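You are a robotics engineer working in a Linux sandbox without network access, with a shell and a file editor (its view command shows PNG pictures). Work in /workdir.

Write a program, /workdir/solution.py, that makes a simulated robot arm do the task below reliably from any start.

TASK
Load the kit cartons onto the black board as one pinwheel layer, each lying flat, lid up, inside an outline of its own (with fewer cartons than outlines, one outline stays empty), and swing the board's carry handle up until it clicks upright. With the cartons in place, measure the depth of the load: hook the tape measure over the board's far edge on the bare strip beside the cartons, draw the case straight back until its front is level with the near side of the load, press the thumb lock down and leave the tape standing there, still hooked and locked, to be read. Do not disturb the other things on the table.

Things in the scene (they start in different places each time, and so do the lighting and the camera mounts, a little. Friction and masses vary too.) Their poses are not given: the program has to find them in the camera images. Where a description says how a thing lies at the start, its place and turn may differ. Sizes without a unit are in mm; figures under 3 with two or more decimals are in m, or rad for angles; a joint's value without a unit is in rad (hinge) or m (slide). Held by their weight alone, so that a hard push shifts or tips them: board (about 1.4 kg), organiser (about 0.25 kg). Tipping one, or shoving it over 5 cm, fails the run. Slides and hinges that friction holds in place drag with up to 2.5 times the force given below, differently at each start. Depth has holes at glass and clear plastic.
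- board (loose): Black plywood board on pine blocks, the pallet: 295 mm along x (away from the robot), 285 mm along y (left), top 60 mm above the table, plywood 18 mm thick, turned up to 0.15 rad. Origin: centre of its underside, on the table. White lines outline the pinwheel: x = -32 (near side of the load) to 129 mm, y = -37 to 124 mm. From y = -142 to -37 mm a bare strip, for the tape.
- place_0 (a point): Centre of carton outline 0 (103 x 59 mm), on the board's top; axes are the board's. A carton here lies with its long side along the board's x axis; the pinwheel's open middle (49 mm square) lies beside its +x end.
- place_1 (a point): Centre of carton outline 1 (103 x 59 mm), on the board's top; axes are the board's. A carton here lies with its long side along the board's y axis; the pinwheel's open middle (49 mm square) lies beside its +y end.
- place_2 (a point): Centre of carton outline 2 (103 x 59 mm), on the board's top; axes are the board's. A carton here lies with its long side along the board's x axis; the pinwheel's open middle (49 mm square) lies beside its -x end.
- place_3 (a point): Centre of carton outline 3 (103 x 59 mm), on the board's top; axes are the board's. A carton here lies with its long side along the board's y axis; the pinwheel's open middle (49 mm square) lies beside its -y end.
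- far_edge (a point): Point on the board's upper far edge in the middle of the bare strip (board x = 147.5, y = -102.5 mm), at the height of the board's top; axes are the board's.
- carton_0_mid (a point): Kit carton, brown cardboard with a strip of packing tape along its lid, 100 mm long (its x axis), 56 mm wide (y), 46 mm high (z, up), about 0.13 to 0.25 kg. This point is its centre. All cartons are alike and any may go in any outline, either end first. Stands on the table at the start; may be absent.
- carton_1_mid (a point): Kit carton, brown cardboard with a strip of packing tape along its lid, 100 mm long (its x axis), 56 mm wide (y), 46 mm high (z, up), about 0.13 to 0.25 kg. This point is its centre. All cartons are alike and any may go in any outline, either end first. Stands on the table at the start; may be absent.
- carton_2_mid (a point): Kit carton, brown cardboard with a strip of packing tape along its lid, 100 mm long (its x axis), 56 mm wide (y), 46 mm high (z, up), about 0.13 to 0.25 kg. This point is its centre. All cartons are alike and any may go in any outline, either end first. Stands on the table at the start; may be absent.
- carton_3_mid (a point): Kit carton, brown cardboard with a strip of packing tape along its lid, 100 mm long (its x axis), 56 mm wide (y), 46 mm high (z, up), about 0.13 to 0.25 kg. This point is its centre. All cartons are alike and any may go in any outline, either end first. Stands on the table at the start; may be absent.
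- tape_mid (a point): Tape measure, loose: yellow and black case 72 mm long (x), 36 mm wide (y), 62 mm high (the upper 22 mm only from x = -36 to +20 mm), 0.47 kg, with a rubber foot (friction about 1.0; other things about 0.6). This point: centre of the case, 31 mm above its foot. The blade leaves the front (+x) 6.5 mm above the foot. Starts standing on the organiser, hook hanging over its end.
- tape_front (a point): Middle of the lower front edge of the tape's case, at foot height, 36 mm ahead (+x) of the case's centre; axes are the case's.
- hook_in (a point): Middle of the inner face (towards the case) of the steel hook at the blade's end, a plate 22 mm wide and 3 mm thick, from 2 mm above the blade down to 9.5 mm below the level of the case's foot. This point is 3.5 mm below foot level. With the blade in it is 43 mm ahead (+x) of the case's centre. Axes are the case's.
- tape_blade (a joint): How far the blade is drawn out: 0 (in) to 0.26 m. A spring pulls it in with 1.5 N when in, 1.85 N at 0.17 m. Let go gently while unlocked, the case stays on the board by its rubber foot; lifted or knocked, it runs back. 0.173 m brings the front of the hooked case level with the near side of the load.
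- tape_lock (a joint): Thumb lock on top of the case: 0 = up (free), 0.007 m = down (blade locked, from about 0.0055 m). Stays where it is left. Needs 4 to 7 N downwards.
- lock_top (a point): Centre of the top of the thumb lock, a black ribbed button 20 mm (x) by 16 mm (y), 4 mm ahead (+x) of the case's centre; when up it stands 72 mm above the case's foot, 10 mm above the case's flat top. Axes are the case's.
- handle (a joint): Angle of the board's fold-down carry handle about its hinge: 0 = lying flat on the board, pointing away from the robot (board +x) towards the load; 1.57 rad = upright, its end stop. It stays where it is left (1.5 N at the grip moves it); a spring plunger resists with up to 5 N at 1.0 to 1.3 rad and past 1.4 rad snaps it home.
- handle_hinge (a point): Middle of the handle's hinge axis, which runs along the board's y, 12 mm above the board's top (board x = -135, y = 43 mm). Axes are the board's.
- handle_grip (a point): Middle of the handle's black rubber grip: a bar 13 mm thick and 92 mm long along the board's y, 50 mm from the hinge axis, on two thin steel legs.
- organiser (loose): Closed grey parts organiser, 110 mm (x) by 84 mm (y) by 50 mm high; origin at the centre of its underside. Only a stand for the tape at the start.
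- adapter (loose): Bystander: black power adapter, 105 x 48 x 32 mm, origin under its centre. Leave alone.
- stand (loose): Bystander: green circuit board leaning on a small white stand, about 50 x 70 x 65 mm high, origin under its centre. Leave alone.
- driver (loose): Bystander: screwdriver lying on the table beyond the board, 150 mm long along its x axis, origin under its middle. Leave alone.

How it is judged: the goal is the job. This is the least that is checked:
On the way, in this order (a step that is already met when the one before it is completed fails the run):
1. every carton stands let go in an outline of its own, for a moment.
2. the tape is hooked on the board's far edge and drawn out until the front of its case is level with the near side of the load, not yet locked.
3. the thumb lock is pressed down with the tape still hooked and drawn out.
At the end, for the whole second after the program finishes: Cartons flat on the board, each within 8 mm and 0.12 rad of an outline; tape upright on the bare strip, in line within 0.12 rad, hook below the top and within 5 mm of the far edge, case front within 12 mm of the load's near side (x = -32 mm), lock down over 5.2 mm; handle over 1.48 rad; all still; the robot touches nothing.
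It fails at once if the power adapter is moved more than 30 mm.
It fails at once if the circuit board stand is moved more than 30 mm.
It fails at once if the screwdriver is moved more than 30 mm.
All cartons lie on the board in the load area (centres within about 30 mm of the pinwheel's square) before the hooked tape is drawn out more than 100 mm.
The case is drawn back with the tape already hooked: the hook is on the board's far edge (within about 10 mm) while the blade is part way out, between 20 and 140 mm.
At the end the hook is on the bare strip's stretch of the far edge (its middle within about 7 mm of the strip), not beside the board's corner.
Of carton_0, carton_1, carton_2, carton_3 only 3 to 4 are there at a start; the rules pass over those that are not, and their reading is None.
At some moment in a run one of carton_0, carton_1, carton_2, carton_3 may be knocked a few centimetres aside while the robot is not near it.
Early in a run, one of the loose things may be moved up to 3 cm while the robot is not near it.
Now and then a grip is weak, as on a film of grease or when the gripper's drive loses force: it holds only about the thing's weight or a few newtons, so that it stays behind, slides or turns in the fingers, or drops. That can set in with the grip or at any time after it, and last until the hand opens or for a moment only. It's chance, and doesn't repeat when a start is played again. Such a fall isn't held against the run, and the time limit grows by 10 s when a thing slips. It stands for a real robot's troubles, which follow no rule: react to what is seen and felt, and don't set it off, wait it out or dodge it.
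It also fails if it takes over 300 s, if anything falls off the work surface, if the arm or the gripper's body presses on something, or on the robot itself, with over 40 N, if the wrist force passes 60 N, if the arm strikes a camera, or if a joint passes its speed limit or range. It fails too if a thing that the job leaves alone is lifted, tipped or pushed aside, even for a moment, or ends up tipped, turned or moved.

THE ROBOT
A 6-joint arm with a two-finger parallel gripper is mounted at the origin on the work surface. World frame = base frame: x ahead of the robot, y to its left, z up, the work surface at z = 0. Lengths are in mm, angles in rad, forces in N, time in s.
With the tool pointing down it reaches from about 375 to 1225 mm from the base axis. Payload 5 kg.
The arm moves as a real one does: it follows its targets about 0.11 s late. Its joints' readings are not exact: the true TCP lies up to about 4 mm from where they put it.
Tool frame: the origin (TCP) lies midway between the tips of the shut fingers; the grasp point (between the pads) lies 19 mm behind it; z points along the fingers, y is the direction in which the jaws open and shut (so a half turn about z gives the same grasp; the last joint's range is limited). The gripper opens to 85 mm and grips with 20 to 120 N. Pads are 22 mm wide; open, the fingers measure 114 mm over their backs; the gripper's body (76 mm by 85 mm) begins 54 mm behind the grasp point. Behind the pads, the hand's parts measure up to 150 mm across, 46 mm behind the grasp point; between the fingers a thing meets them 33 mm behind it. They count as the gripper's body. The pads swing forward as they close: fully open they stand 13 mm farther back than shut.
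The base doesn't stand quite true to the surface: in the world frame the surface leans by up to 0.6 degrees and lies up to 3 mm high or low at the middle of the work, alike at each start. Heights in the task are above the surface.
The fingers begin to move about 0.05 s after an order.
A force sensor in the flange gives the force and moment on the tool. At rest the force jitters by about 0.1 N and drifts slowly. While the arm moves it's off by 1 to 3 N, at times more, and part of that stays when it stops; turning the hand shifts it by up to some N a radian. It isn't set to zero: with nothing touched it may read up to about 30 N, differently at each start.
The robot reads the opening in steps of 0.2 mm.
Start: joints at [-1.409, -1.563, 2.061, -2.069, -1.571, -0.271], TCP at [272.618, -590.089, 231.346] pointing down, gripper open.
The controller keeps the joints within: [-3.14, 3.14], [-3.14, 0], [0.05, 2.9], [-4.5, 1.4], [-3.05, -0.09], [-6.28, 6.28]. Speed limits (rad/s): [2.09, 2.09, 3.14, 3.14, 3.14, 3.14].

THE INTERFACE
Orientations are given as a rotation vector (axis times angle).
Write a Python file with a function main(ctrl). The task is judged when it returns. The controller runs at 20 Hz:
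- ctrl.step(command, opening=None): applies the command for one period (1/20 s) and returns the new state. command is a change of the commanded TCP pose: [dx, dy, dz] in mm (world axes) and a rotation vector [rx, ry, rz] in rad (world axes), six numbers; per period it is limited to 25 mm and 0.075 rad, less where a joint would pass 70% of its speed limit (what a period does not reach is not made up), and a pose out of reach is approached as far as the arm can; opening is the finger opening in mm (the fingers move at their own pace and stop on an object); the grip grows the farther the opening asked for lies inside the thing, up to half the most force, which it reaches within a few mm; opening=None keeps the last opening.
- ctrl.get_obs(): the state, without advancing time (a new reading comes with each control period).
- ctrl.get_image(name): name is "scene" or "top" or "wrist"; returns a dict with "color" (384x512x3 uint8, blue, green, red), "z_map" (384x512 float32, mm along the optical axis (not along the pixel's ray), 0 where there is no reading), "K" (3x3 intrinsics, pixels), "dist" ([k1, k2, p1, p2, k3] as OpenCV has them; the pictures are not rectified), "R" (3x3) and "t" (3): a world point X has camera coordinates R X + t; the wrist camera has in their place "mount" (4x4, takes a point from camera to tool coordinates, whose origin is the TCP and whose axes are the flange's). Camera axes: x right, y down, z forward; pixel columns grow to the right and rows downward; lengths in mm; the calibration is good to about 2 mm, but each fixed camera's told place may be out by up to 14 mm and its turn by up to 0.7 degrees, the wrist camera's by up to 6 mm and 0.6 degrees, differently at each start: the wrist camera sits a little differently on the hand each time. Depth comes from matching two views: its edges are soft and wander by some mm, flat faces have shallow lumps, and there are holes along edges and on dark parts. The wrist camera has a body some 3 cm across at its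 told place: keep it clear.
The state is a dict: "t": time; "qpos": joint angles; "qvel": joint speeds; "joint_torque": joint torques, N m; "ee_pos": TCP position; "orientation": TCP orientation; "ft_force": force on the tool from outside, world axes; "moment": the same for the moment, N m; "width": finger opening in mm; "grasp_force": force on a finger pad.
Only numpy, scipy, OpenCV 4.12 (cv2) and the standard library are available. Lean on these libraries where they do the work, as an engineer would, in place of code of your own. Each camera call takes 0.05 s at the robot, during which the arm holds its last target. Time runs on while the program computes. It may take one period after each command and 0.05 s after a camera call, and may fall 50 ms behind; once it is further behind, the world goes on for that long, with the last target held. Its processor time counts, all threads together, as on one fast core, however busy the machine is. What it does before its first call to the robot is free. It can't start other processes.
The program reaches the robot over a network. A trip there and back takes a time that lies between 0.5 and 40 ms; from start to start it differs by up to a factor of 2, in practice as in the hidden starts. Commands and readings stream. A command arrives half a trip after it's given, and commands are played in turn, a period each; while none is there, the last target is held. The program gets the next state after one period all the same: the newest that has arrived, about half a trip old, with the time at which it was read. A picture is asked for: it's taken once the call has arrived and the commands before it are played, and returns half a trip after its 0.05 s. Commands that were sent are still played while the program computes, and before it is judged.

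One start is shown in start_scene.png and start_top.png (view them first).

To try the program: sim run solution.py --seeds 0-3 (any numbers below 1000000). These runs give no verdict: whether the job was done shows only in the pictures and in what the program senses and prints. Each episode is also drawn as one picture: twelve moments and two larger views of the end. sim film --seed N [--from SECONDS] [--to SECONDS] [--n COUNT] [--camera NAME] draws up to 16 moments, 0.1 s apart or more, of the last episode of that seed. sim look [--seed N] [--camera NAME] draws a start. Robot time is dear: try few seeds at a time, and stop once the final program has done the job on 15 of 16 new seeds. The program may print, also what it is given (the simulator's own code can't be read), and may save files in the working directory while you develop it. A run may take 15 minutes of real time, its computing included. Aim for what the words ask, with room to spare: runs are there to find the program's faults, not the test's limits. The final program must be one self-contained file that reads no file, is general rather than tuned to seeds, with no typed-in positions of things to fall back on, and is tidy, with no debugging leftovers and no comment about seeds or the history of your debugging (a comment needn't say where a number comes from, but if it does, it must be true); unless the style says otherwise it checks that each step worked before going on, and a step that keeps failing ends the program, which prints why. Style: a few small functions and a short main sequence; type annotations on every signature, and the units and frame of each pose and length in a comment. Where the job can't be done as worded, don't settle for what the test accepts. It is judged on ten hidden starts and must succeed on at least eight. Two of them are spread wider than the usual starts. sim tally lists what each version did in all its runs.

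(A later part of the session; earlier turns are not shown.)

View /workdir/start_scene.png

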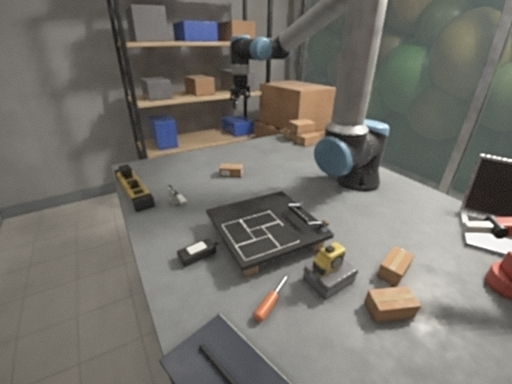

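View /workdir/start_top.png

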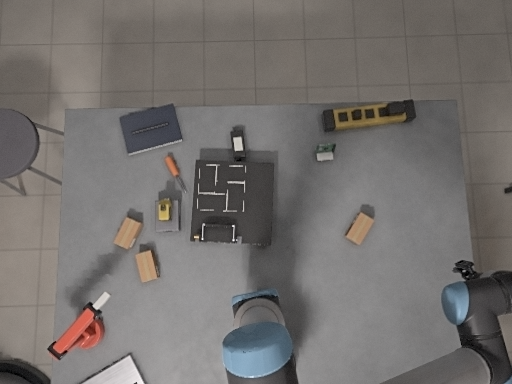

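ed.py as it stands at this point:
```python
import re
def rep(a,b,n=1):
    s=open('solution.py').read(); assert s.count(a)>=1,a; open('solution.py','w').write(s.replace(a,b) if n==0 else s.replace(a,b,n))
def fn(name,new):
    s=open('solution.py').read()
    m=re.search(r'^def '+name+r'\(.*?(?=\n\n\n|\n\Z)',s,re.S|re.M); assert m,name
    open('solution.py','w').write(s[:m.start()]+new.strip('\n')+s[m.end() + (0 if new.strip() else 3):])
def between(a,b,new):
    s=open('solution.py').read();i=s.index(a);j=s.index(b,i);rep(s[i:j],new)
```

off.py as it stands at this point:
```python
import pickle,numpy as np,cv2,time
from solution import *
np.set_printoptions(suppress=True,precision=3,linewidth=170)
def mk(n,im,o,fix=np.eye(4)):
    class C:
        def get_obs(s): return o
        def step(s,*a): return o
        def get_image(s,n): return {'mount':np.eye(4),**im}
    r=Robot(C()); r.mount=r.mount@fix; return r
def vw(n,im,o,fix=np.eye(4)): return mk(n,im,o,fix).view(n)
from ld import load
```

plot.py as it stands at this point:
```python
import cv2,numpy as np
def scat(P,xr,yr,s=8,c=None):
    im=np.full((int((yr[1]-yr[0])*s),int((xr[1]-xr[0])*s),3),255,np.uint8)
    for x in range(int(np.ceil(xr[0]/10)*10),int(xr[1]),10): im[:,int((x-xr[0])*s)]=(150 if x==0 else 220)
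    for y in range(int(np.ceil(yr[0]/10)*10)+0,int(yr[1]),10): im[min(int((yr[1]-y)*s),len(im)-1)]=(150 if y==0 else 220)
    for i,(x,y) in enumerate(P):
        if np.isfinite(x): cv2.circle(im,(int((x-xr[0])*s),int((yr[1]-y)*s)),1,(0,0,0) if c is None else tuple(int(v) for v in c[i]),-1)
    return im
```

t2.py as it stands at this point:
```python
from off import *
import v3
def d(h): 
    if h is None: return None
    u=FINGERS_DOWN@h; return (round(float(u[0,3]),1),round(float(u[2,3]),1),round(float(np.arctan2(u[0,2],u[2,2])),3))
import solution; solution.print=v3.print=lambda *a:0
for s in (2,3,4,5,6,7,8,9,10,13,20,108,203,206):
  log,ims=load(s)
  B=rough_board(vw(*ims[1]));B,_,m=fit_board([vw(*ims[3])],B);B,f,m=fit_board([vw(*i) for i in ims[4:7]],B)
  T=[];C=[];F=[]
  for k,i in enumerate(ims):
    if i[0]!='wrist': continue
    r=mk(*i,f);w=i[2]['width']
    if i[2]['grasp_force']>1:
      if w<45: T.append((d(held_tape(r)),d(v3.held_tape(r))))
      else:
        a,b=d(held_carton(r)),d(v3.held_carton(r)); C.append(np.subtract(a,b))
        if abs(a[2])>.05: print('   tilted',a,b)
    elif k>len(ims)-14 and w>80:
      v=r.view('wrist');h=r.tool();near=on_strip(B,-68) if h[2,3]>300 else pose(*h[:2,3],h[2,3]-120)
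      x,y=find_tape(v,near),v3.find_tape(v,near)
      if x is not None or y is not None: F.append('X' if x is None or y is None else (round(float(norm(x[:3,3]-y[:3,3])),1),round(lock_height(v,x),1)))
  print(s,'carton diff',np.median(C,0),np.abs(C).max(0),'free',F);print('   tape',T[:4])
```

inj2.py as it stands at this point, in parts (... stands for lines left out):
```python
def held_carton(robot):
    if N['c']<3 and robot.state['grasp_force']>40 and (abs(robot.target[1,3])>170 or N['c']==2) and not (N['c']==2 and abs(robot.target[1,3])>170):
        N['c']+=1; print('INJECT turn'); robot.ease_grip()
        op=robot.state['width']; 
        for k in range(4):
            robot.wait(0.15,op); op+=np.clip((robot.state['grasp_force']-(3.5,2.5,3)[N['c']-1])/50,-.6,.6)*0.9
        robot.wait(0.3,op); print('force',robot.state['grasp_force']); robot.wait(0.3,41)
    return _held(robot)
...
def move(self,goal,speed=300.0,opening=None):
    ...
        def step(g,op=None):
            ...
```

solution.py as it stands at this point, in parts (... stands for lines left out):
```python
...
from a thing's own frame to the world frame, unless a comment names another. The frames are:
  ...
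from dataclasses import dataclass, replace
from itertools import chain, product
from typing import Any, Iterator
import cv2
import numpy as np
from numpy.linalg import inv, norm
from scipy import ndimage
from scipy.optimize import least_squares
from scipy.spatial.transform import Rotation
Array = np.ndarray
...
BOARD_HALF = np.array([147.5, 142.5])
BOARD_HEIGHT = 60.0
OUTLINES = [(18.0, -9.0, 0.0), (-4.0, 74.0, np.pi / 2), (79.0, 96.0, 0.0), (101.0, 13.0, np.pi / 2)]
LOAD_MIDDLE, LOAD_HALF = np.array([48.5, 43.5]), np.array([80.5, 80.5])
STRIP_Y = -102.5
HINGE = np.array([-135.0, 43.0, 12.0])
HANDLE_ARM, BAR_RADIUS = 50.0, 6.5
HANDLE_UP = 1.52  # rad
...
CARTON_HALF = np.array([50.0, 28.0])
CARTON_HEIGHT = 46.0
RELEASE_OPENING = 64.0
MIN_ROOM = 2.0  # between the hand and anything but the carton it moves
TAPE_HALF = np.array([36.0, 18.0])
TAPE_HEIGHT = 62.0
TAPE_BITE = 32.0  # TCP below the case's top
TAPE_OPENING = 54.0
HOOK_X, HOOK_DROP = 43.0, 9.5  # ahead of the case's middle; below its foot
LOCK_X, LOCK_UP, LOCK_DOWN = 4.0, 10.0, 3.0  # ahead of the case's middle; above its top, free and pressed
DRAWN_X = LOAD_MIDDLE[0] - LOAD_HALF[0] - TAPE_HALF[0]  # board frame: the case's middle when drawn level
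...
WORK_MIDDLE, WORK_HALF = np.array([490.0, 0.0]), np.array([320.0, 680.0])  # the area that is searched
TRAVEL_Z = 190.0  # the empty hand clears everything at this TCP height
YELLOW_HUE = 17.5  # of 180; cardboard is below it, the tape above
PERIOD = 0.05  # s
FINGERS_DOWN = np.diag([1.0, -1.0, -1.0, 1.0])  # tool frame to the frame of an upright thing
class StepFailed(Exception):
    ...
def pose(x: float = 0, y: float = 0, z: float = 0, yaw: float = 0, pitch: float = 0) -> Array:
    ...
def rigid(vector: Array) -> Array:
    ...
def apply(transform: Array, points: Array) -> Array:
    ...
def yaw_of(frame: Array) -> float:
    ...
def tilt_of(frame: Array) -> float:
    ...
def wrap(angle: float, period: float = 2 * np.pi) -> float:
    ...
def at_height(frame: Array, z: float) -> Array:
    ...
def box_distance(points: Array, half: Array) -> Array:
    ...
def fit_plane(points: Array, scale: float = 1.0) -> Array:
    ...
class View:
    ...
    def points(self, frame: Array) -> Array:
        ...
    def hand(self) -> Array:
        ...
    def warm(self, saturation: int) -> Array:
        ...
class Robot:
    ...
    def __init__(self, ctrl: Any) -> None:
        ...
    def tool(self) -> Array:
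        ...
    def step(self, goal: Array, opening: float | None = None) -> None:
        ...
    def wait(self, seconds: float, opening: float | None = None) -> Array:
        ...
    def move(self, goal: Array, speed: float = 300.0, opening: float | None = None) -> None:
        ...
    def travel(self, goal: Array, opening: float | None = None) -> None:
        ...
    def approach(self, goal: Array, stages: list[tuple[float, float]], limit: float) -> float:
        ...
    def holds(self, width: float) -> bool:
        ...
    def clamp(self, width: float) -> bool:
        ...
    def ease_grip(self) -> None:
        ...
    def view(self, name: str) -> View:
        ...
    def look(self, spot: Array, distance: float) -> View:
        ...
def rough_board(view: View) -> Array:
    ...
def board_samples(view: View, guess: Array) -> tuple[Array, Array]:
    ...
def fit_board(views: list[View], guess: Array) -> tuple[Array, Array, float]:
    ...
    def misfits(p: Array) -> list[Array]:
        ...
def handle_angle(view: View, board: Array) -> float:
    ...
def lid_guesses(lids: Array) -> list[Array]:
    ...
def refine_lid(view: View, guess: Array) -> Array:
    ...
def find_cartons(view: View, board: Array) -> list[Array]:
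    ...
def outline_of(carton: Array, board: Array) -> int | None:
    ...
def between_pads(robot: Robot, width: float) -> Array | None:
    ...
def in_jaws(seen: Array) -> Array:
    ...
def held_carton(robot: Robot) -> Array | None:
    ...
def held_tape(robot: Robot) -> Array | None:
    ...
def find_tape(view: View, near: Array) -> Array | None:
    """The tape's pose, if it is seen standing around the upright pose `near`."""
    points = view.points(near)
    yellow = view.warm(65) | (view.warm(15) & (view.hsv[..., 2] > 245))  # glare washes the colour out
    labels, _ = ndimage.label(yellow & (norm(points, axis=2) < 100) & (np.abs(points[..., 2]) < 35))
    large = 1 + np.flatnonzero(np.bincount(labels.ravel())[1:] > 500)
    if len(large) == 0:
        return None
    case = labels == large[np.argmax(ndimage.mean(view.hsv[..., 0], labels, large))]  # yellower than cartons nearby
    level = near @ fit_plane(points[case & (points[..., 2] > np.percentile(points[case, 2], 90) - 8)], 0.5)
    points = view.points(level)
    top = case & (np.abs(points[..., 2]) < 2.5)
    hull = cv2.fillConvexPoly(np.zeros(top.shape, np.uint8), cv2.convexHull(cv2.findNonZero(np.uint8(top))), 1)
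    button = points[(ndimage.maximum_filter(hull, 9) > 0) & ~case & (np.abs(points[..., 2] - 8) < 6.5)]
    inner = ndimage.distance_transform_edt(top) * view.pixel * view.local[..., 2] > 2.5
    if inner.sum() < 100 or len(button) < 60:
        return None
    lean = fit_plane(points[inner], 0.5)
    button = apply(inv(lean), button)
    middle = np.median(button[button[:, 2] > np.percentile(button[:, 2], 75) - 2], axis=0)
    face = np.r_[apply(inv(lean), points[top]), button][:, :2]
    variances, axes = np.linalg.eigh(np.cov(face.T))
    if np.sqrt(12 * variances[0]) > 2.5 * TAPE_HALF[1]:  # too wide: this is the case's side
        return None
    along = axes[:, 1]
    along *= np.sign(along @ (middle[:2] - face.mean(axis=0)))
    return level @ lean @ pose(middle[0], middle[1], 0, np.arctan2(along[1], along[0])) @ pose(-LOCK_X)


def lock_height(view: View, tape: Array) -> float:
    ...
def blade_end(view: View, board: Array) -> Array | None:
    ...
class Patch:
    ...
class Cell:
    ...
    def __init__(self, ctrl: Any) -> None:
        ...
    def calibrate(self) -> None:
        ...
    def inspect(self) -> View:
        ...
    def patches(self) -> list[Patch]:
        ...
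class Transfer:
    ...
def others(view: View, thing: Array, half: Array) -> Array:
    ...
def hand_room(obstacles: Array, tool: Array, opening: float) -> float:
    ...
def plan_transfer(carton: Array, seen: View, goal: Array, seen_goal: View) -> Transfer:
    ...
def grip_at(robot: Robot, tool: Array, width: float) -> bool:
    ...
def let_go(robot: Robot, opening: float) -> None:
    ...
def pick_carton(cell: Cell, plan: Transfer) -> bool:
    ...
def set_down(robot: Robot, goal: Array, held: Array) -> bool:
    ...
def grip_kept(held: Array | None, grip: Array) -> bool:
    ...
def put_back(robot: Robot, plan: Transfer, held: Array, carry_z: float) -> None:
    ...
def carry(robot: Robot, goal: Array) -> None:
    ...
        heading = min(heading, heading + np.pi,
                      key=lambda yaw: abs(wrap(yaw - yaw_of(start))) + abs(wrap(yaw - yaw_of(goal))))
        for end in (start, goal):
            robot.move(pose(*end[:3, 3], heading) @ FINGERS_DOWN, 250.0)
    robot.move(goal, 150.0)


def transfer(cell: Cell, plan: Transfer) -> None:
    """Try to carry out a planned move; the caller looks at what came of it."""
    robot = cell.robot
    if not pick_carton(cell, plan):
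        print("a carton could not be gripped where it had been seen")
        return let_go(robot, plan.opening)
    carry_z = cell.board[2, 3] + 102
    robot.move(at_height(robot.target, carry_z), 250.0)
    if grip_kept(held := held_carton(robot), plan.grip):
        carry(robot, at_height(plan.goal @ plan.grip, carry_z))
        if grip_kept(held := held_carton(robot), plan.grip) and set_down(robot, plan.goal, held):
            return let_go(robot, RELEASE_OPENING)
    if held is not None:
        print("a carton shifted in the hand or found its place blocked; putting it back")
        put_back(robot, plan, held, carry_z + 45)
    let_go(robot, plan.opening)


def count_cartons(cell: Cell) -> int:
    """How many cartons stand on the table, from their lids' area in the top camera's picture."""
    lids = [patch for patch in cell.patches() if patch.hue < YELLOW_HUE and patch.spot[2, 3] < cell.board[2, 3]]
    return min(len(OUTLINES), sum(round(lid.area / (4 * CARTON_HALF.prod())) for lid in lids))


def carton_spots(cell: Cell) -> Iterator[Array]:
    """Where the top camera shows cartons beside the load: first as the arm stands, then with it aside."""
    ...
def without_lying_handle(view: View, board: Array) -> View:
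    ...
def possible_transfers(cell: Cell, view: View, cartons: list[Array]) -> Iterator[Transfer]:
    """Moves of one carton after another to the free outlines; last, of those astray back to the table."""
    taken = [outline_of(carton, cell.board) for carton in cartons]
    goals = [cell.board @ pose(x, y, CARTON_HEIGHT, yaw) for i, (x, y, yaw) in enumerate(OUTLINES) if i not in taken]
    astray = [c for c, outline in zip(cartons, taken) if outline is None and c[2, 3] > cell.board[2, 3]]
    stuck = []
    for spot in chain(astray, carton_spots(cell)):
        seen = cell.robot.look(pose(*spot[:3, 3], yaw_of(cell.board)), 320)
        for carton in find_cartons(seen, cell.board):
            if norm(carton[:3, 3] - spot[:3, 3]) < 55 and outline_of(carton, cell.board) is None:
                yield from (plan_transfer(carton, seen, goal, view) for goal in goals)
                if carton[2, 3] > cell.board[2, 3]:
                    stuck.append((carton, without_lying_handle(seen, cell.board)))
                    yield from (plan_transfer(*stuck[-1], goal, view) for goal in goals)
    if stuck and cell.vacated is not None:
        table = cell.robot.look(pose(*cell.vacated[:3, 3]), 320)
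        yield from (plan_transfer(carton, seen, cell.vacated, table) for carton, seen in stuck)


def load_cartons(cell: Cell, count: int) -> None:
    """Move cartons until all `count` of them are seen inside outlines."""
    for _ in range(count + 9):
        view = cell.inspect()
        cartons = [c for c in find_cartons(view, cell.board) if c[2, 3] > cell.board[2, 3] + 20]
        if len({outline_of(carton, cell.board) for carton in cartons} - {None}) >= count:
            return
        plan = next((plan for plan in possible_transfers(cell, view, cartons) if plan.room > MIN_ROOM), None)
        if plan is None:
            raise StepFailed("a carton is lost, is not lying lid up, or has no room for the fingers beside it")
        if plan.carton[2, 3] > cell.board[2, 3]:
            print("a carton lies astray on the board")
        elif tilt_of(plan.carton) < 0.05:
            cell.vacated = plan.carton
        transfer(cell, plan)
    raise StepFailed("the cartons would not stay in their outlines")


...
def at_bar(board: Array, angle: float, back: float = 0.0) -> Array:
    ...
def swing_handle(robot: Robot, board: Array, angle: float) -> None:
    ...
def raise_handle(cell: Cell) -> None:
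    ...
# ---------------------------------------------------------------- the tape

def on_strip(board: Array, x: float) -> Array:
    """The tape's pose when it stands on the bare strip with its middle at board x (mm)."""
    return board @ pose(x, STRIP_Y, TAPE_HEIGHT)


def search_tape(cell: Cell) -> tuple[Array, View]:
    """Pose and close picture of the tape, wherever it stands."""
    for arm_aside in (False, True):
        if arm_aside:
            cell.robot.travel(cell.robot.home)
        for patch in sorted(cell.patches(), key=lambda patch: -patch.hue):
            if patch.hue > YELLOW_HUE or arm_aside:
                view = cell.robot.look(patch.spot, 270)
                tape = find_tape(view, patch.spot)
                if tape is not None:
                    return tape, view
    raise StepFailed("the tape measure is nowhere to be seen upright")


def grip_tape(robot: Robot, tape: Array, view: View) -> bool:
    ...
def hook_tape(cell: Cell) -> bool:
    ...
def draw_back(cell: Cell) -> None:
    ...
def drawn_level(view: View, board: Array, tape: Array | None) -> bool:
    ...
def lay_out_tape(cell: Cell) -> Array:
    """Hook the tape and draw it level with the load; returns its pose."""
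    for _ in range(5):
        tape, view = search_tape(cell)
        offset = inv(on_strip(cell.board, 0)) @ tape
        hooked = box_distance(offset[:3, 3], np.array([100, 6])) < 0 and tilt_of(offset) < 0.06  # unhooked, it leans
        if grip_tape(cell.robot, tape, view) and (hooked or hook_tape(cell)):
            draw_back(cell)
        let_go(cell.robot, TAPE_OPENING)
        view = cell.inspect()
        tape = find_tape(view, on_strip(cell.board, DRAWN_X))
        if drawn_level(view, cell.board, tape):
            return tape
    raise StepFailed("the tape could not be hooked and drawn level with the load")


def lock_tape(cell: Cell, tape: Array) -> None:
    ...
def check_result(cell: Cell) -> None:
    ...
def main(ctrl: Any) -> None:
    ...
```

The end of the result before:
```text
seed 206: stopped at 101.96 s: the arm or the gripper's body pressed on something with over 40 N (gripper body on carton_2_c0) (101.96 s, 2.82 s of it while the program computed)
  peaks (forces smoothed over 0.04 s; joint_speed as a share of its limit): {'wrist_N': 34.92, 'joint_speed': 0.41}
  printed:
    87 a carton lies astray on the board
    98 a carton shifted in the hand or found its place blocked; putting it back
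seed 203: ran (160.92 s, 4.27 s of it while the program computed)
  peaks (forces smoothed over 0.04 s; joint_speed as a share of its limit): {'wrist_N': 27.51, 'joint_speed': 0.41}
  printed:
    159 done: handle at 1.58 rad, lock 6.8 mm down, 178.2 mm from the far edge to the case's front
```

```bash
cd /workdir; cat data/last.txt; ls -la data/s206.pkl data/r*.pkl; sim film --seed 206 --from 86 --to 102 --n 16 --camera wrist
```

```text
seed 203: ran (160.92 s, 4.27 s of it while the program computed)
  peaks (forces smoothed over 0.04 s; joint_speed as a share of its limit): {'wrist_N': 27.51, 'joint_speed': 0.41}
  printed:
    0 key 80793
    159 done: handle at 1.58 rad, lock 6.8 mm down, 178.2 mm from the far edge to the case's front
seed 203 drawn, picture: /workdir/pics/film_47_203.png
1 run
-rw-r--r-- 1 agent agent 31733177 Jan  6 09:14 data/s206.pkl
picture: /workdir/pics/part_2_206.png
ls: cannot access 'data/r*.pkl': No such file or directory
```

View /workdir/pics/part_2_206.png

```bash
cd /workdir; sim film --seed 206 --from 94 --to 102 --n 16 --camera scene
```

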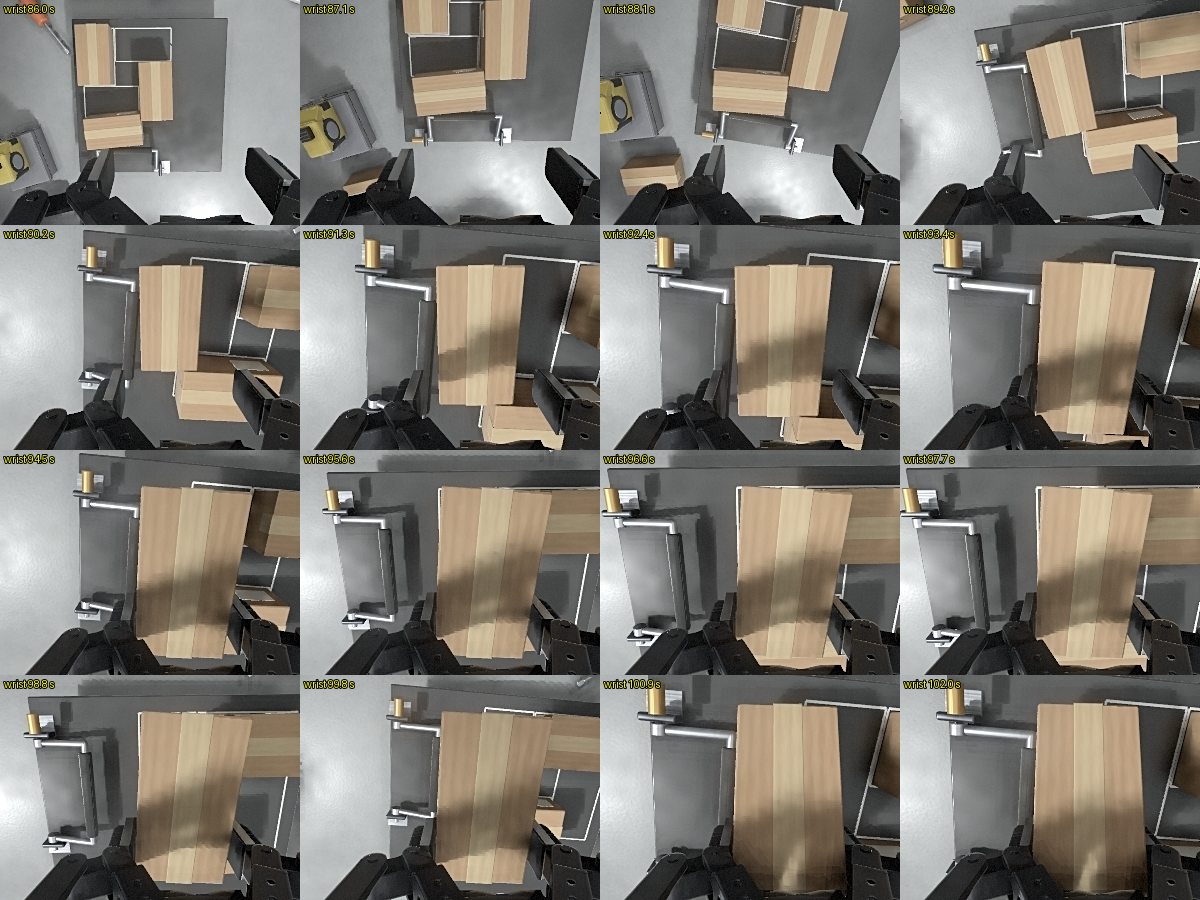

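```text
picture: /workdir/pics/part_3_206.png
```

```bash
cd /workdir; cat > e.py <<'E'
from ed import *
rep('''                    yield from (plan_transfer(*stuck[-1], goal, view) for goal in goals)
''','')
fn('put_back','''
def put_aside(robot: Robot, spot: Array, carry_z: float) -> None:
    """Lay the held carton at a free pose, feeling the way down and leaning the hand a little to level it."""
    robot.wait(0.3, 2 * CARTON_HALF[1] - 15)
    robot.move(at_height(robot.target, carry_z), 150.0)
    if (held := held_carton(robot)) is None:
        return
    hanging = FINGERS_DOWN @ held
    pitch = np.arctan2(hanging[0, 2], hanging[2, 2])
    left = pitch - np.clip(pitch, -0.35, 0.35)  # the carton falls flat by this much when let go
    lift = CARTON_HALF[0] * abs(np.sin(left)) + CARTON_HEIGHT * (np.cos(left) - 1)  # keeps its lower edge up
    tool = spot @ pose(z=lift, pitch=left) @ inv(held)
    carry(robot, at_height(tool, carry_z))
    robot.move(pose(z=CARTON_HEIGHT + 8) @ tool, 150.0)
    robot.ease_grip()
    robot.approach(tool, [(-8, 6)], 3.5)
''')
fn('transfer','''
def transfer(cell: Cell, plan: Transfer) -> None:
    """Try to carry out a planned move; the caller looks at what came of it."""
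    robot = cell.robot
    if not pick_carton(cell, plan):
        print("a carton could not be gripped where it had been seen")
        return let_go(robot, plan.opening)
    from_table = plan.carton[2, 3] < cell.board[2, 3]
    carry_z = cell.board[2, 3] + 102
    robot.move(at_height(robot.target, carry_z), 250.0)
    if grip_kept(held := held_carton(robot), plan.grip):
        carry(robot, at_height(plan.goal @ plan.grip, carry_z))
        if grip_kept(held := held_carton(robot), plan.grip) and set_down(robot, plan.goal, held):
            if from_table and tilt_of(plan.carton) < 0.05:
                cell.vacated = plan.carton
            return let_go(robot, RELEASE_OPENING)
    if held is not None:
        print("a carton shifted in the hand or found its place blocked; putting it aside")
        put_aside(robot, plan.carton if from_table or cell.vacated is None else cell.vacated, carry_z + 45)
    let_go(robot, plan.opening)
''')
rep('''        elif tilt_of(plan.carton) < 0.05:
            cell.vacated = plan.carton
''','')
E
python3 e.py; cp solution.py master.py; grep -n "DBG\|put_back" solution.py; sed -n '/^def load_cartons/,/^# ---/p' solution.py; sim run solution.py --seeds 206
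```

```text
def load_cartons(cell: Cell, count: int) -> None:
    """Move cartons until all `count` of them are seen inside outlines."""
    for _ in range(count + 9):
        view = cell.inspect()
        cartons = [c for c in find_cartons(view, cell.board) if c[2, 3] > cell.board[2, 3] + 20]
        if len({outline_of(carton, cell.board) for carton in cartons} - {None}) >= count:
            return
        plan = next((plan for plan in possible_transfers(cell, view, cartons) if plan.room > MIN_ROOM), None)
        if plan is None:
            raise StepFailed("a carton is lost, is not lying lid up, or has no room for the fingers beside it")
        if plan.carton[2, 3] > cell.board[2, 3]:
            print("a carton lies astray on the board")
        transfer(cell, plan)
    raise StepFailed("the cartons would not stay in their outlines")


# ---------------------------------------------------------------- the handle
seed 206: ran (221.25 s, 6.18 s of it while the program computed)
  peaks (forces smoothed over 0.04 s; joint_speed as a share of its limit): {'wrist_N': 28.87, 'joint_speed': 0.54}
  printed:
    a carton lies astray on the board
    done: handle at 1.58 rad, lock 6.3 mm down, 180.5 mm from the far edge to the case's front
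seed 206 drawn, picture: /workdir/pics/film_48_206.png
1 run
```

```bash
cd /workdir; sed -i "s/N\['c'\]<3 and/N['c']<1 and/" inj2.py; bash goi2.sh 20; cat data/last.txt | tail -4
```

```text
seed 20: ran (169.44 s, 4.24 s of it while the program computed)
  peaks (forces smoothed over 0.04 s; joint_speed as a share of its limit): {'wrist_N': 27.1, 'joint_speed': 0.42}
  printed:
    0 key 137974
    22 INJECT turn
    24 force 3.1346802413463593
    25 a carton shifted in the hand or found its place blocked; putting it aside
    140 INJECT tape drop 25 of 170
    140 the tape slipped out of the hand
    159 INJECT tape drop 80 of 180
    168 stopped: the tape is locked before it is drawn out
1 run
    159 INJECT tape drop 80 of 180
    168 stopped: the tape is locked before it is drawn out
seed 20 drawn, picture: /workdir/pics/film_49_20.png
1 run
```

```bash
cd /workdir; cat > t2.py <<'E'
from off import *
from plot import scat
log,ims=load(20)
B=rough_board(vw(*ims[1]));B,_,m=fit_board([vw(*ims[3])],B);B,f,m=fit_board([vw(*i) for i in ims[4:7]],B)
o=[]
for i in ims[-4:]:
  print(i[0],i[2]['t'],i[2]['ee_pos'])
i=ims[-1];v=vw(*i,f);h=i[2]['ee_pos']
for z in (h[2]-120,):
  t=find_tape(v,pose(*h[:2],z));print(inv(B)@t,lock_height(v,t))
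P=v.points(B@pose(17,STRIP_Y));m=(abs(P[...,1])<12)&(abs(P[...,0])<60);w=v.warm(65)[m]
cv2.imwrite('m.png',np.hstack([i[1]['color'],cv2.resize(scat(P[m][:,[0,2]],(-60,60),(0,90),6,np.where(w[:,None],[0,140,255],[0,0,0])),(512,384))]))
E
python3 t2.py
```

View /workdir/m.png

```text
wrist 156.9833 [ 646.22  -116.448   90.807]
wrist 165.6833 [523.691 -33.175 349.211]
top 166.1333 [523.695 -33.173 349.203]
wrist 167.525 [ 614.049 -148.434  192.948]
[[   0.697    0.013    0.717   86.994]
 [  -0.01     1.      -0.009 -105.302]
 [  -0.717   -0.001    0.697    0.46 ]
 [   0.       0.       0.       1.   ]] 10.513145446777344
```

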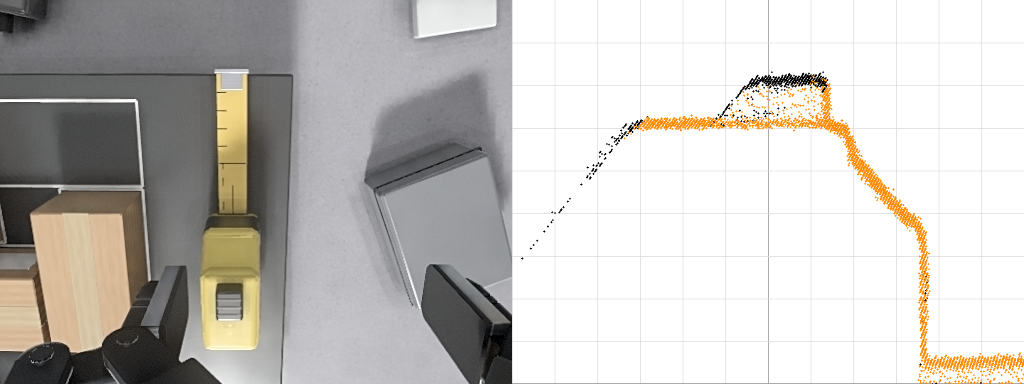

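```bash
cd /workdir; cp solution.py v3.py; cat > e.py <<'E'
from ed import *
rep('''    if np.sqrt(12 * variances[0]) > 2.5 * TAPE_HALF[1]:  # too wide: this is the case's side
        return None
''','''    width, length = np.sqrt(12 * variances)
    if not (24 < width < 45 and 42 < length < 70 and tilt_of(level) < 0.3):  # a side or the nose, not the top
        return None
''')
fn('search_tape','''
def tape_spots(cell: Cell) -> Iterator[Array]:
    """Where the top camera shows yellow things as the arm stands; then all patches, with the arm aside."""
    yield from (patch.spot for patch in cell.patches() if patch.hue > YELLOW_HUE)
    cell.robot.travel(cell.robot.home)
    yield from (patch.spot for patch in sorted(cell.patches(), key=lambda patch: -patch.hue))


def search_tape(cell: Cell, last_seen: Array | None) -> tuple[Array, View]:
    """Pose and close picture of the tape, wherever it stands."""
    for spot in chain([] if last_seen is None else [last_seen], tape_spots(cell)):
        spot = pose(*spot[:3, 3], yaw_of(cell.board))
        view = cell.robot.look(spot, 270)
        if (tape := find_tape(view, spot)) is not None:
            return tape, view
    raise StepFailed("the tape measure is nowhere to be seen upright")
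''')
rep('''    for _ in range(5):
        tape, view = search_tape(cell)
''','''    tape = None
    for _ in range(5):
        tape, view = search_tape(cell, tape)
''')
E
python3 e.py; cp solution.py master.py
sed 's/    width, length = np.sqrt(12 \* variances)/&; SZ.append((round(width),round(length)))/; s/^Array = /SZ=[]\nArray = /' solution.py > vz.py
cat > t2.py <<'E'
from off import *
import v3,vz
for s in (2,3,4,5,6,7,8,9,10,13,14,20,108,203,206):
  log,ims=load(s)
  B=rough_board(vw(*ims[1]));B,_,m=fit_board([vw(*ims[3])],B);B,f,m=fit_board([vw(*i) for i in ims[4:7]],B)
  F=[]
  for i in ims[-14:]:
    if i[0]=='wrist' and i[2]['width']>80:
      r=mk(*i,f);v=r.view('wrist');h=r.tool();near=on_strip(B,-68) if h[2,3]>300 else pose(*h[:2,3],h[2,3]-120)
      vz.SZ.clear();x,y=vz.find_tape(v,near),v3.find_tape(v,near)
      if y is not None: F.append(('REJ' if x is None else 'ok',*vz.SZ))
  print(s,F)
E
python3 t2.py; bash goi2.sh 20
```

```text
2 [('ok', (33, 52)), ('ok', (32, 54)), ('ok', (32, 53)), ('ok', (32, 53)), ('ok', (32, 54)), ('ok', (32, 53))]
3 [('ok', (32, 53)), ('ok', (32, 53)), ('ok', (32, 51))]
4 [('ok', (33, 53)), ('ok', (33, 53)), ('ok', (33, 53)), ('ok', (32, 51))]
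5 [('ok', (33, 52)), ('ok', (33, 52)), ('ok', (32, 52)), ('ok', (32, 52))]
6 [('ok', (33, 52)), ('ok', (32, 52)), ('ok', (31, 51)), ('ok', (32, 50))]
7 [('ok', (32, 53)), ('ok', (32, 52)), ('ok', (32, 51)), ('ok', (32, 51))]
8 [('ok', (32, 52)), ('ok', (32, 53)), ('ok', (33, 51)), ('ok', (33, 51))]
9 [('ok', (33, 53)), ('ok', (32, 53)), ('ok', (32, 53)), ('ok', (32, 51))]
10 [('ok', (32, 52)), ('ok', (32, 52)), ('ok', (32, 51)), ('ok', (31, 51))]
13 [('ok', (33, 53)), ('ok', (32, 53)), ('ok', (32, 51)), ('ok', (32, 51))]
14 [('ok', (33, 53))]
20 [('ok', (32, 52)), ('ok', (32, 52)), ('ok', (32, 48)), ('REJ', (32, 76))]
108 [('ok', (33, 52)), ('ok', (32, 53)), ('ok', (32, 51)), ('ok', (32, 51)), ('ok', (32, 51))]
203 [('ok', (32, 52)), ('ok', (31, 52)), ('ok', (31, 50)), ('ok', (32, 51)), ('ok', (32, 50))]
206 [('ok', (33, 53)), ('ok', (32, 52)), ('ok', (32, 50)), ('ok', (32, 51)), ('ok', (32, 51))]
seed 20: ran (177.9 s, 4.81 s of it while the program computed)
  peaks (forces smoothed over 0.04 s; joint_speed as a share of its limit): {'wrist_N': 28.61, 'joint_speed': 0.43}
  printed:
    0 key 137974
    23 INJECT turn
    24 force 0.0
    25 a carton slipped out of the hand
    126 INJECT tape drop 25 of 172
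    149 INJECT tape drop 80 of 180
    176 done: handle at 1.57 rad, lock 6.7 mm down, 179.1 mm from the far edge to the case's front
1 run
```

```bash
cd /workdir; awk 'length>118{print FILENAME": "FNR": "length}' solution.py; md5sum solution.py; sim run solution.py --seeds 300-307 | grep -v "picture: "
```

```text
0fb0186e9800610bf89ea475f2e68edf  solution.py
seed 300: ran (156.22 s, 5.11 s of it while the program computed)
  peaks (forces smoothed over 0.04 s; joint_speed as a share of its limit): {'wrist_N': 30.45, 'joint_speed': 0.41}
  printed:
    done: handle at 1.57 rad, lock 6.5 mm down, 179.8 mm from the far edge to the case's front
seed 301: ran (138.82 s, 3.24 s of it while the program computed)
  peaks (forces smoothed over 0.04 s; joint_speed as a share of its limit): {'wrist_N': 27.48, 'joint_speed': 0.42}
  printed:
    done: handle at 1.58 rad, lock 6.4 mm down, 180.1 mm from the far edge to the case's front
seed 302: ran (129.15 s, 3.15 s of it while the program computed)
  peaks (forces smoothed over 0.04 s; joint_speed as a share of its limit): {'wrist_N': 27.81, 'joint_speed': 0.41}
  printed:
    done: handle at 1.58 rad, lock 6.3 mm down, 180.1 mm from the far edge to the case's front
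seed 303: ran (163.78 s, 4.42 s of it while the program computed)
  peaks (forces smoothed over 0.04 s; joint_speed as a share of its limit): {'wrist_N': 26.39, 'joint_speed': 0.43}
  printed:
    done: handle at 1.55 rad, lock 6.5 mm down, 179.8 mm from the far edge to the case's front
seed 304: ran (160.31 s, 3.51 s of it while the program computed)
  peaks (forces smoothed over 0.04 s; joint_speed as a share of its limit): {'wrist_N': 30.23, 'joint_speed': 0.41}
  printed:
    done: handle at 1.58 rad, lock 6.4 mm down, 179.3 mm from the far edge to the case's front
seed 305: ran (137.83 s, 3.12 s of it while the program computed)
  peaks (forces smoothed over 0.04 s; joint_speed as a share of its limit): {'wrist_N': 27.52, 'joint_speed': 0.42}
  printed:
    a grip feels weak
    done: handle at 1.56 rad, lock 6.3 mm down, 179.6 mm from the far edge to the case's front
seed 306: ran (134.73 s, 2.67 s of it while the program computed)
  peaks (forces smoothed over 0.04 s; joint_speed as a share of its limit): {'wrist_N': 28.8, 'joint_speed': 0.42}
  printed:
    done: handle at 1.56 rad, lock 6.5 mm down, 179.2 mm from the far edge to the case's front
seed 307: ran (164.62 s, 3.81 s of it while the program computed)
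  peaks (forces smoothed over 0.04 s; joint_speed as a share of its limit): {'wrist_N': 26.42, 'joint_speed': 0.43}
  printed:
    done: handle at 1.57 rad, lock 6.8 mm down, 179.0 mm from the far edge to the case's front
8 run
```

```bash
cd /workdir; sim run solution.py --seeds 308-315 | grep -v "picture: "; python3 -c "
import cv2,glob,os,numpy as np
f=lambda s:max(glob.glob(f'pics/film_*_{s}.png'),key=os.path.getmtime)
c=[cv2.putText(cv2.resize(cv2.imread(f(s))[675:,:600],(480,360)),str(s),(5,50),0,1,(0,0,255),2) for s in range(300,316)]
cv2.imwrite('m.png',np.vstack([np.hstack(c[i:i+4]) for i in (0,4,8,12)]))"; sim tally | tail -3
```

View /workdir/m.png

```text
seed 308: ran (179.85 s, 6.35 s of it while the program computed)
  peaks (forces smoothed over 0.04 s; joint_speed as a share of its limit): {'wrist_N': 28.8, 'joint_speed': 0.43}
  printed:
    a carton lies astray on the board
    a carton lies astray on the board
    done: handle at 1.57 rad, lock 6.3 mm down, 179.9 mm from the far edge to the case's front
seed 309: ran (176.97 s, 4.47 s of it while the program computed)
  peaks (forces smoothed over 0.04 s; joint_speed as a share of its limit): {'wrist_N': 28.71, 'joint_speed': 0.43}
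  printed:
    the tape slipped out of the hand
    done: handle at 1.56 rad, lock 6.4 mm down, 179.0 mm from the far edge to the case's front
seed 310: ran (158.75 s, 4.42 s of it while the program computed)
  peaks (forces smoothed over 0.04 s; joint_speed as a share of its limit): {'wrist_N': 27.3, 'joint_speed': 0.41}
  printed:
    done: handle at 1.56 rad, lock 6.7 mm down, 180.5 mm from the far edge to the case's front
seed 311: ran (135.7 s, 2.94 s of it while the program computed)
  peaks (forces smoothed over 0.04 s; joint_speed as a share of its limit): {'wrist_N': 28.94, 'joint_speed': 0.41}
  printed:
    done: handle at 1.56 rad, lock 6.3 mm down, 179.4 mm from the far edge to the case's front
seed 312: ran (136.34 s, 3.11 s of it while the program computed)
  peaks (forces smoothed over 0.04 s; joint_speed as a share of its limit): {'wrist_N': 28.06, 'joint_speed': 0.41}
  printed:
    done: handle at 1.57 rad, lock 6.8 mm down, 180.2 mm from the far edge to the case's front
seed 313: ran (202.75 s, 5.88 s of it while the program computed)
  peaks (forces smoothed over 0.04 s; joint_speed as a share of its limit): {'wrist_N': 30.59, 'joint_speed': 0.42}
  printed:
    a carton lies astray on the board
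    a carton lies astray on the board
    done: handle at 1.59 rad, lock 6.6 mm down, 179.4 mm from the far edge to the case's front
seed 314: ran (187.17 s, 4.91 s of it while the program computed)
  peaks (forces smoothed over 0.04 s; joint_speed as a share of its limit): {'wrist_N': 29.27, 'joint_speed': 0.41}
  printed:
    a carton shifted in the hand or found its place blocked; putting it aside
    a carton lies astray on the board
    done: handle at 1.59 rad, lock 6.6 mm down, 179.4 mm from the far edge to the case's front
seed 315: ran (140.18 s, 3.46 s of it while the program computed)
  peaks (forces smoothed over 0.04 s; joint_speed as a share of its limit): {'wrist_N': 27.12, 'joint_speed': 0.41}
  printed:
    done: handle at 1.57 rad, lock 6.6 mm down, 179.8 mm from the far edge to the case's front
8 run
version 18, dev.py: 1 runs, on seeds 20; peak wrist force 27 N, highest fall 13 mm, largest shift of a thing to be left alone 0 mm
version 19, dev.py: 1 runs, on seeds 20; peak wrist force 29 N, highest fall 46 mm, largest shift of a thing to be left alone 0 mm
version 20, solution.py as it stands: 16 runs, on seeds 300-315; peak wrist force 31 N, highest fall 2 mm, largest shift of a thing to be left alone 0 mm
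```

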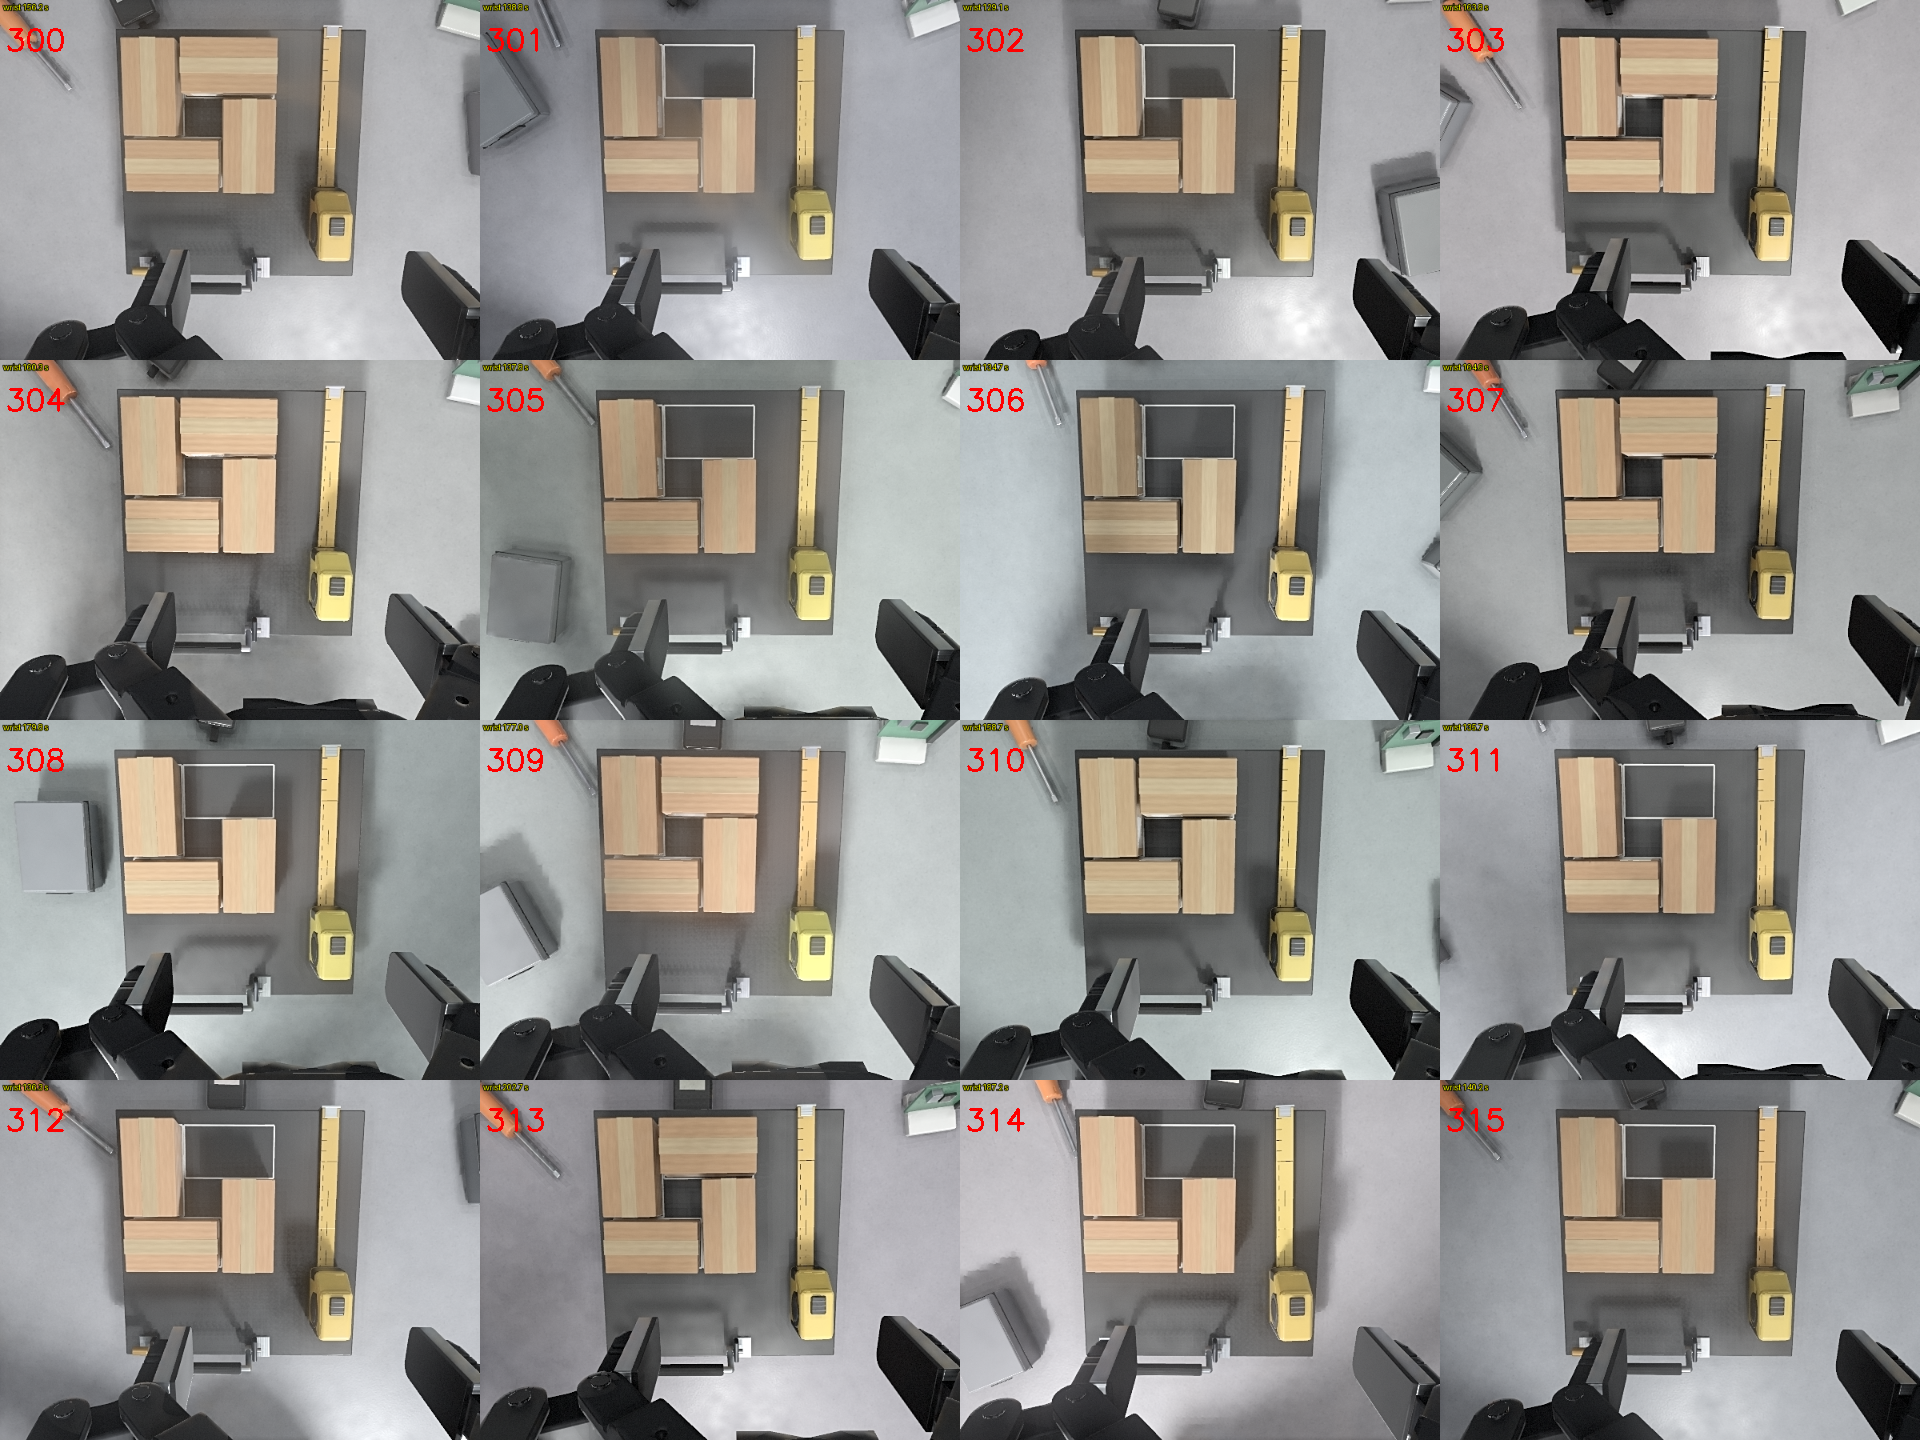

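```bash
cd /workdir; python3 -c "
import cv2,glob,os,numpy as np
f=lambda s:max(glob.glob(f'pics/film_*_{s}.png'),key=os.path.getmtime)
c=[cv2.putText(cv2.resize(cv2.imread(f(s))[675:,600:],(480,360)),str(s),(5,50),0,1,(0,0,255),2) for s in (301,302,305,306,308,311,312,314,315)]
cv2.imwrite('m.png',np.vstack([np.hstack(c[i:i+3]) for i in (0,3,6)]))
import ast,re
s=open('solution.py').read();t=ast.parse(s)
F=[n for n in ast.walk(t) if isinstance(n,ast.FunctionDef)]
print('unannotated',[n.name for n in F if n.returns is None or any(a.annotation is None and a.arg!='self' for a in n.args.args)])
print('unused',[n for n in [f.name for f in F]+re.findall(r'\b[A-Z][A-Z_]{3,}\b',s) if len(re.findall(r'\b'+n+r'\b',s))<2])
print(len(F),'functions',s.count(chr(10)),'lines',re.findall(r'DBG|seed|open\(|pickle',s))"; md5sum solution.py
```

View /workdir/m.png

```text
unannotated []
unused ['main', 'BORDER_CONSTANT']
74 functions 937 lines []
0fb0186e9800610bf89ea475f2e68edf  solution.py
```

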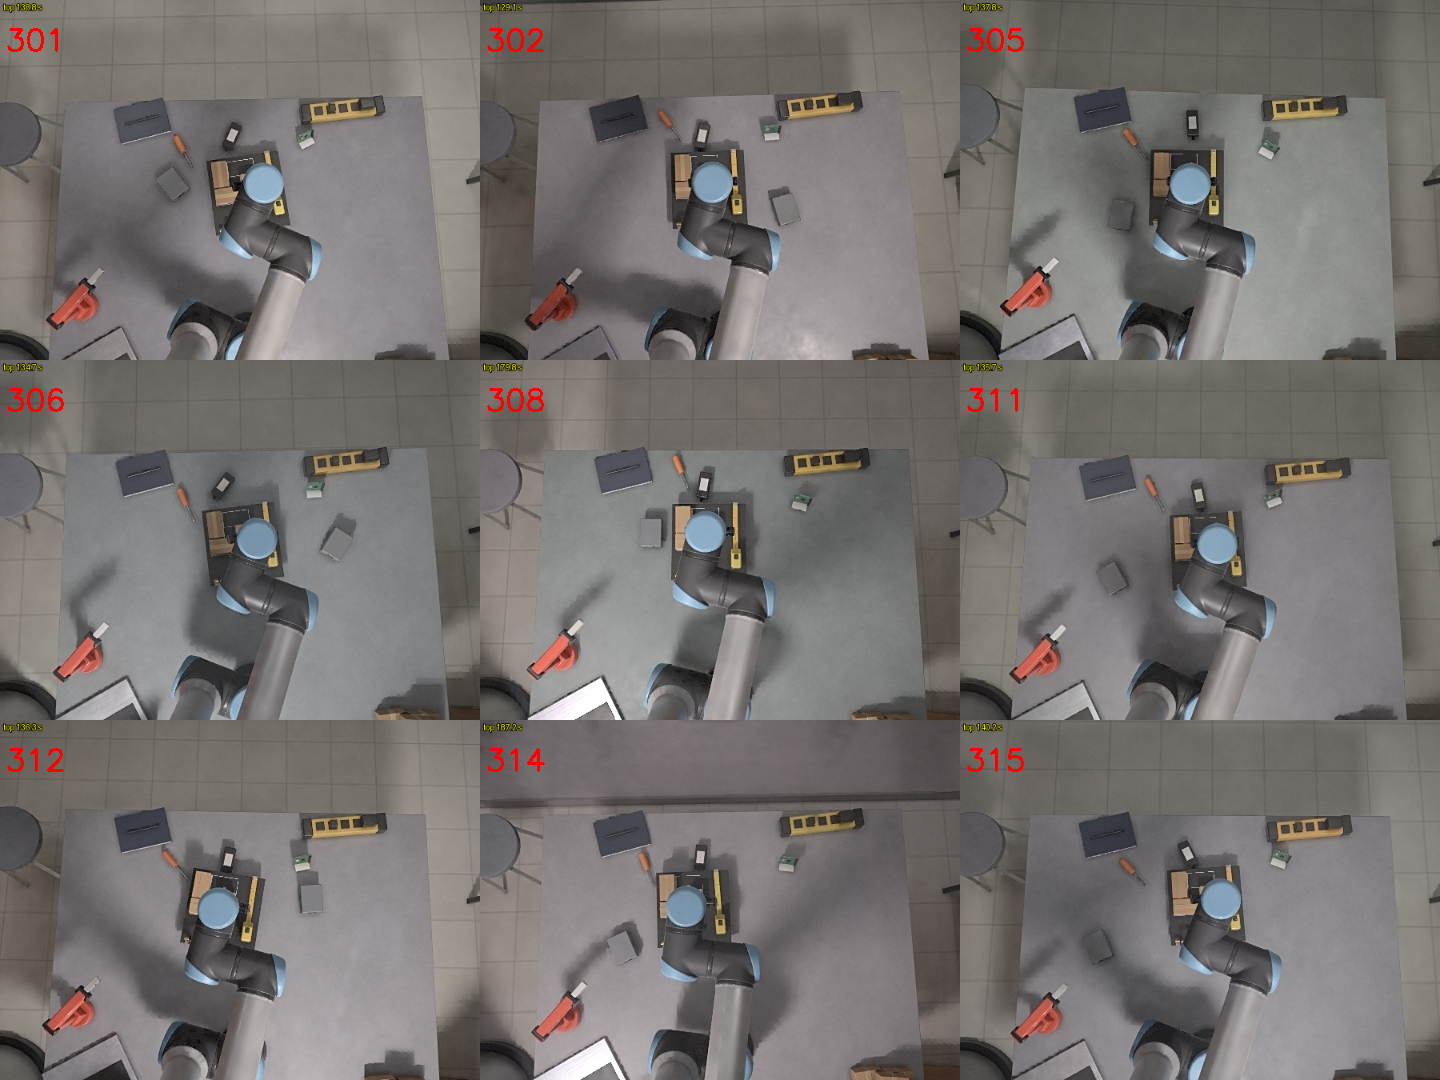

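```bash
cd /workdir && md5sum solution.py && wc -l solution.py && sim tally | tail -25
```

```text
0fb0186e9800610bf89ea475f2e68edf  solution.py
937 solution.py
versions 1-8: 15 runs
version 9, dev.py: 4 runs, on seeds 11-14; peak wrist force 25 N, highest fall 98 mm, largest shift of a thing to be left alone 28 mm
version 10, dev.py: 3 runs, on seeds 11-13; peak wrist force 31 N, highest fall 121 mm, largest shift of a thing to be left alone 0 mm
version 11, dev.py: 1 runs, on seeds 20; peak wrist force 27 N, highest fall 41 mm, largest shift of a thing to be left alone 0 mm
version 12, solution.py: 11 runs, on seeds 100-110; peak wrist force 33 N, highest fall 37 mm, largest shift of a thing to be left alone 0 mm
version 13, dev.py: 1 runs, on seeds 108; peak wrist force 33 N, highest fall 0 mm, largest shift of a thing to be left alone 0 mm
version 14, solution.py: 8 runs, on seeds 200-207; peak wrist force 30 N, highest fall 81 mm, largest shift of a thing to be left alone 0 mm
version 15, dev.py: 2 runs, on seeds 203,206; peak wrist force 29 N, highest fall 68 mm, largest shift of a thing to be left alone 0 mm
version 16, dev.py: 2 runs, on seeds 203,206; peak wrist force 35 N, highest fall 0 mm, largest shift of a thing to be left alone 0 mm
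version 17, solution.py: 1 runs, on seeds 206; peak wrist force 29 N, highest fall 0 mm, largest shift of a thing to be left alone 0 mm
version 18, dev.py: 1 runs, on seeds 20; peak wrist force 27 N, highest fall 13 mm, largest shift of a thing to be left alone 0 mm
version 19, dev.py: 1 runs, on seeds 20; peak wrist force 29 N, highest fall 46 mm, largest shift of a thing to be left alone 0 mm
version 20, solution.py as it stands: 16 runs, on seeds 300-315; peak wrist force 31 N, highest fall 2 mm, largest shift of a thing to be left alone 0 mm
```

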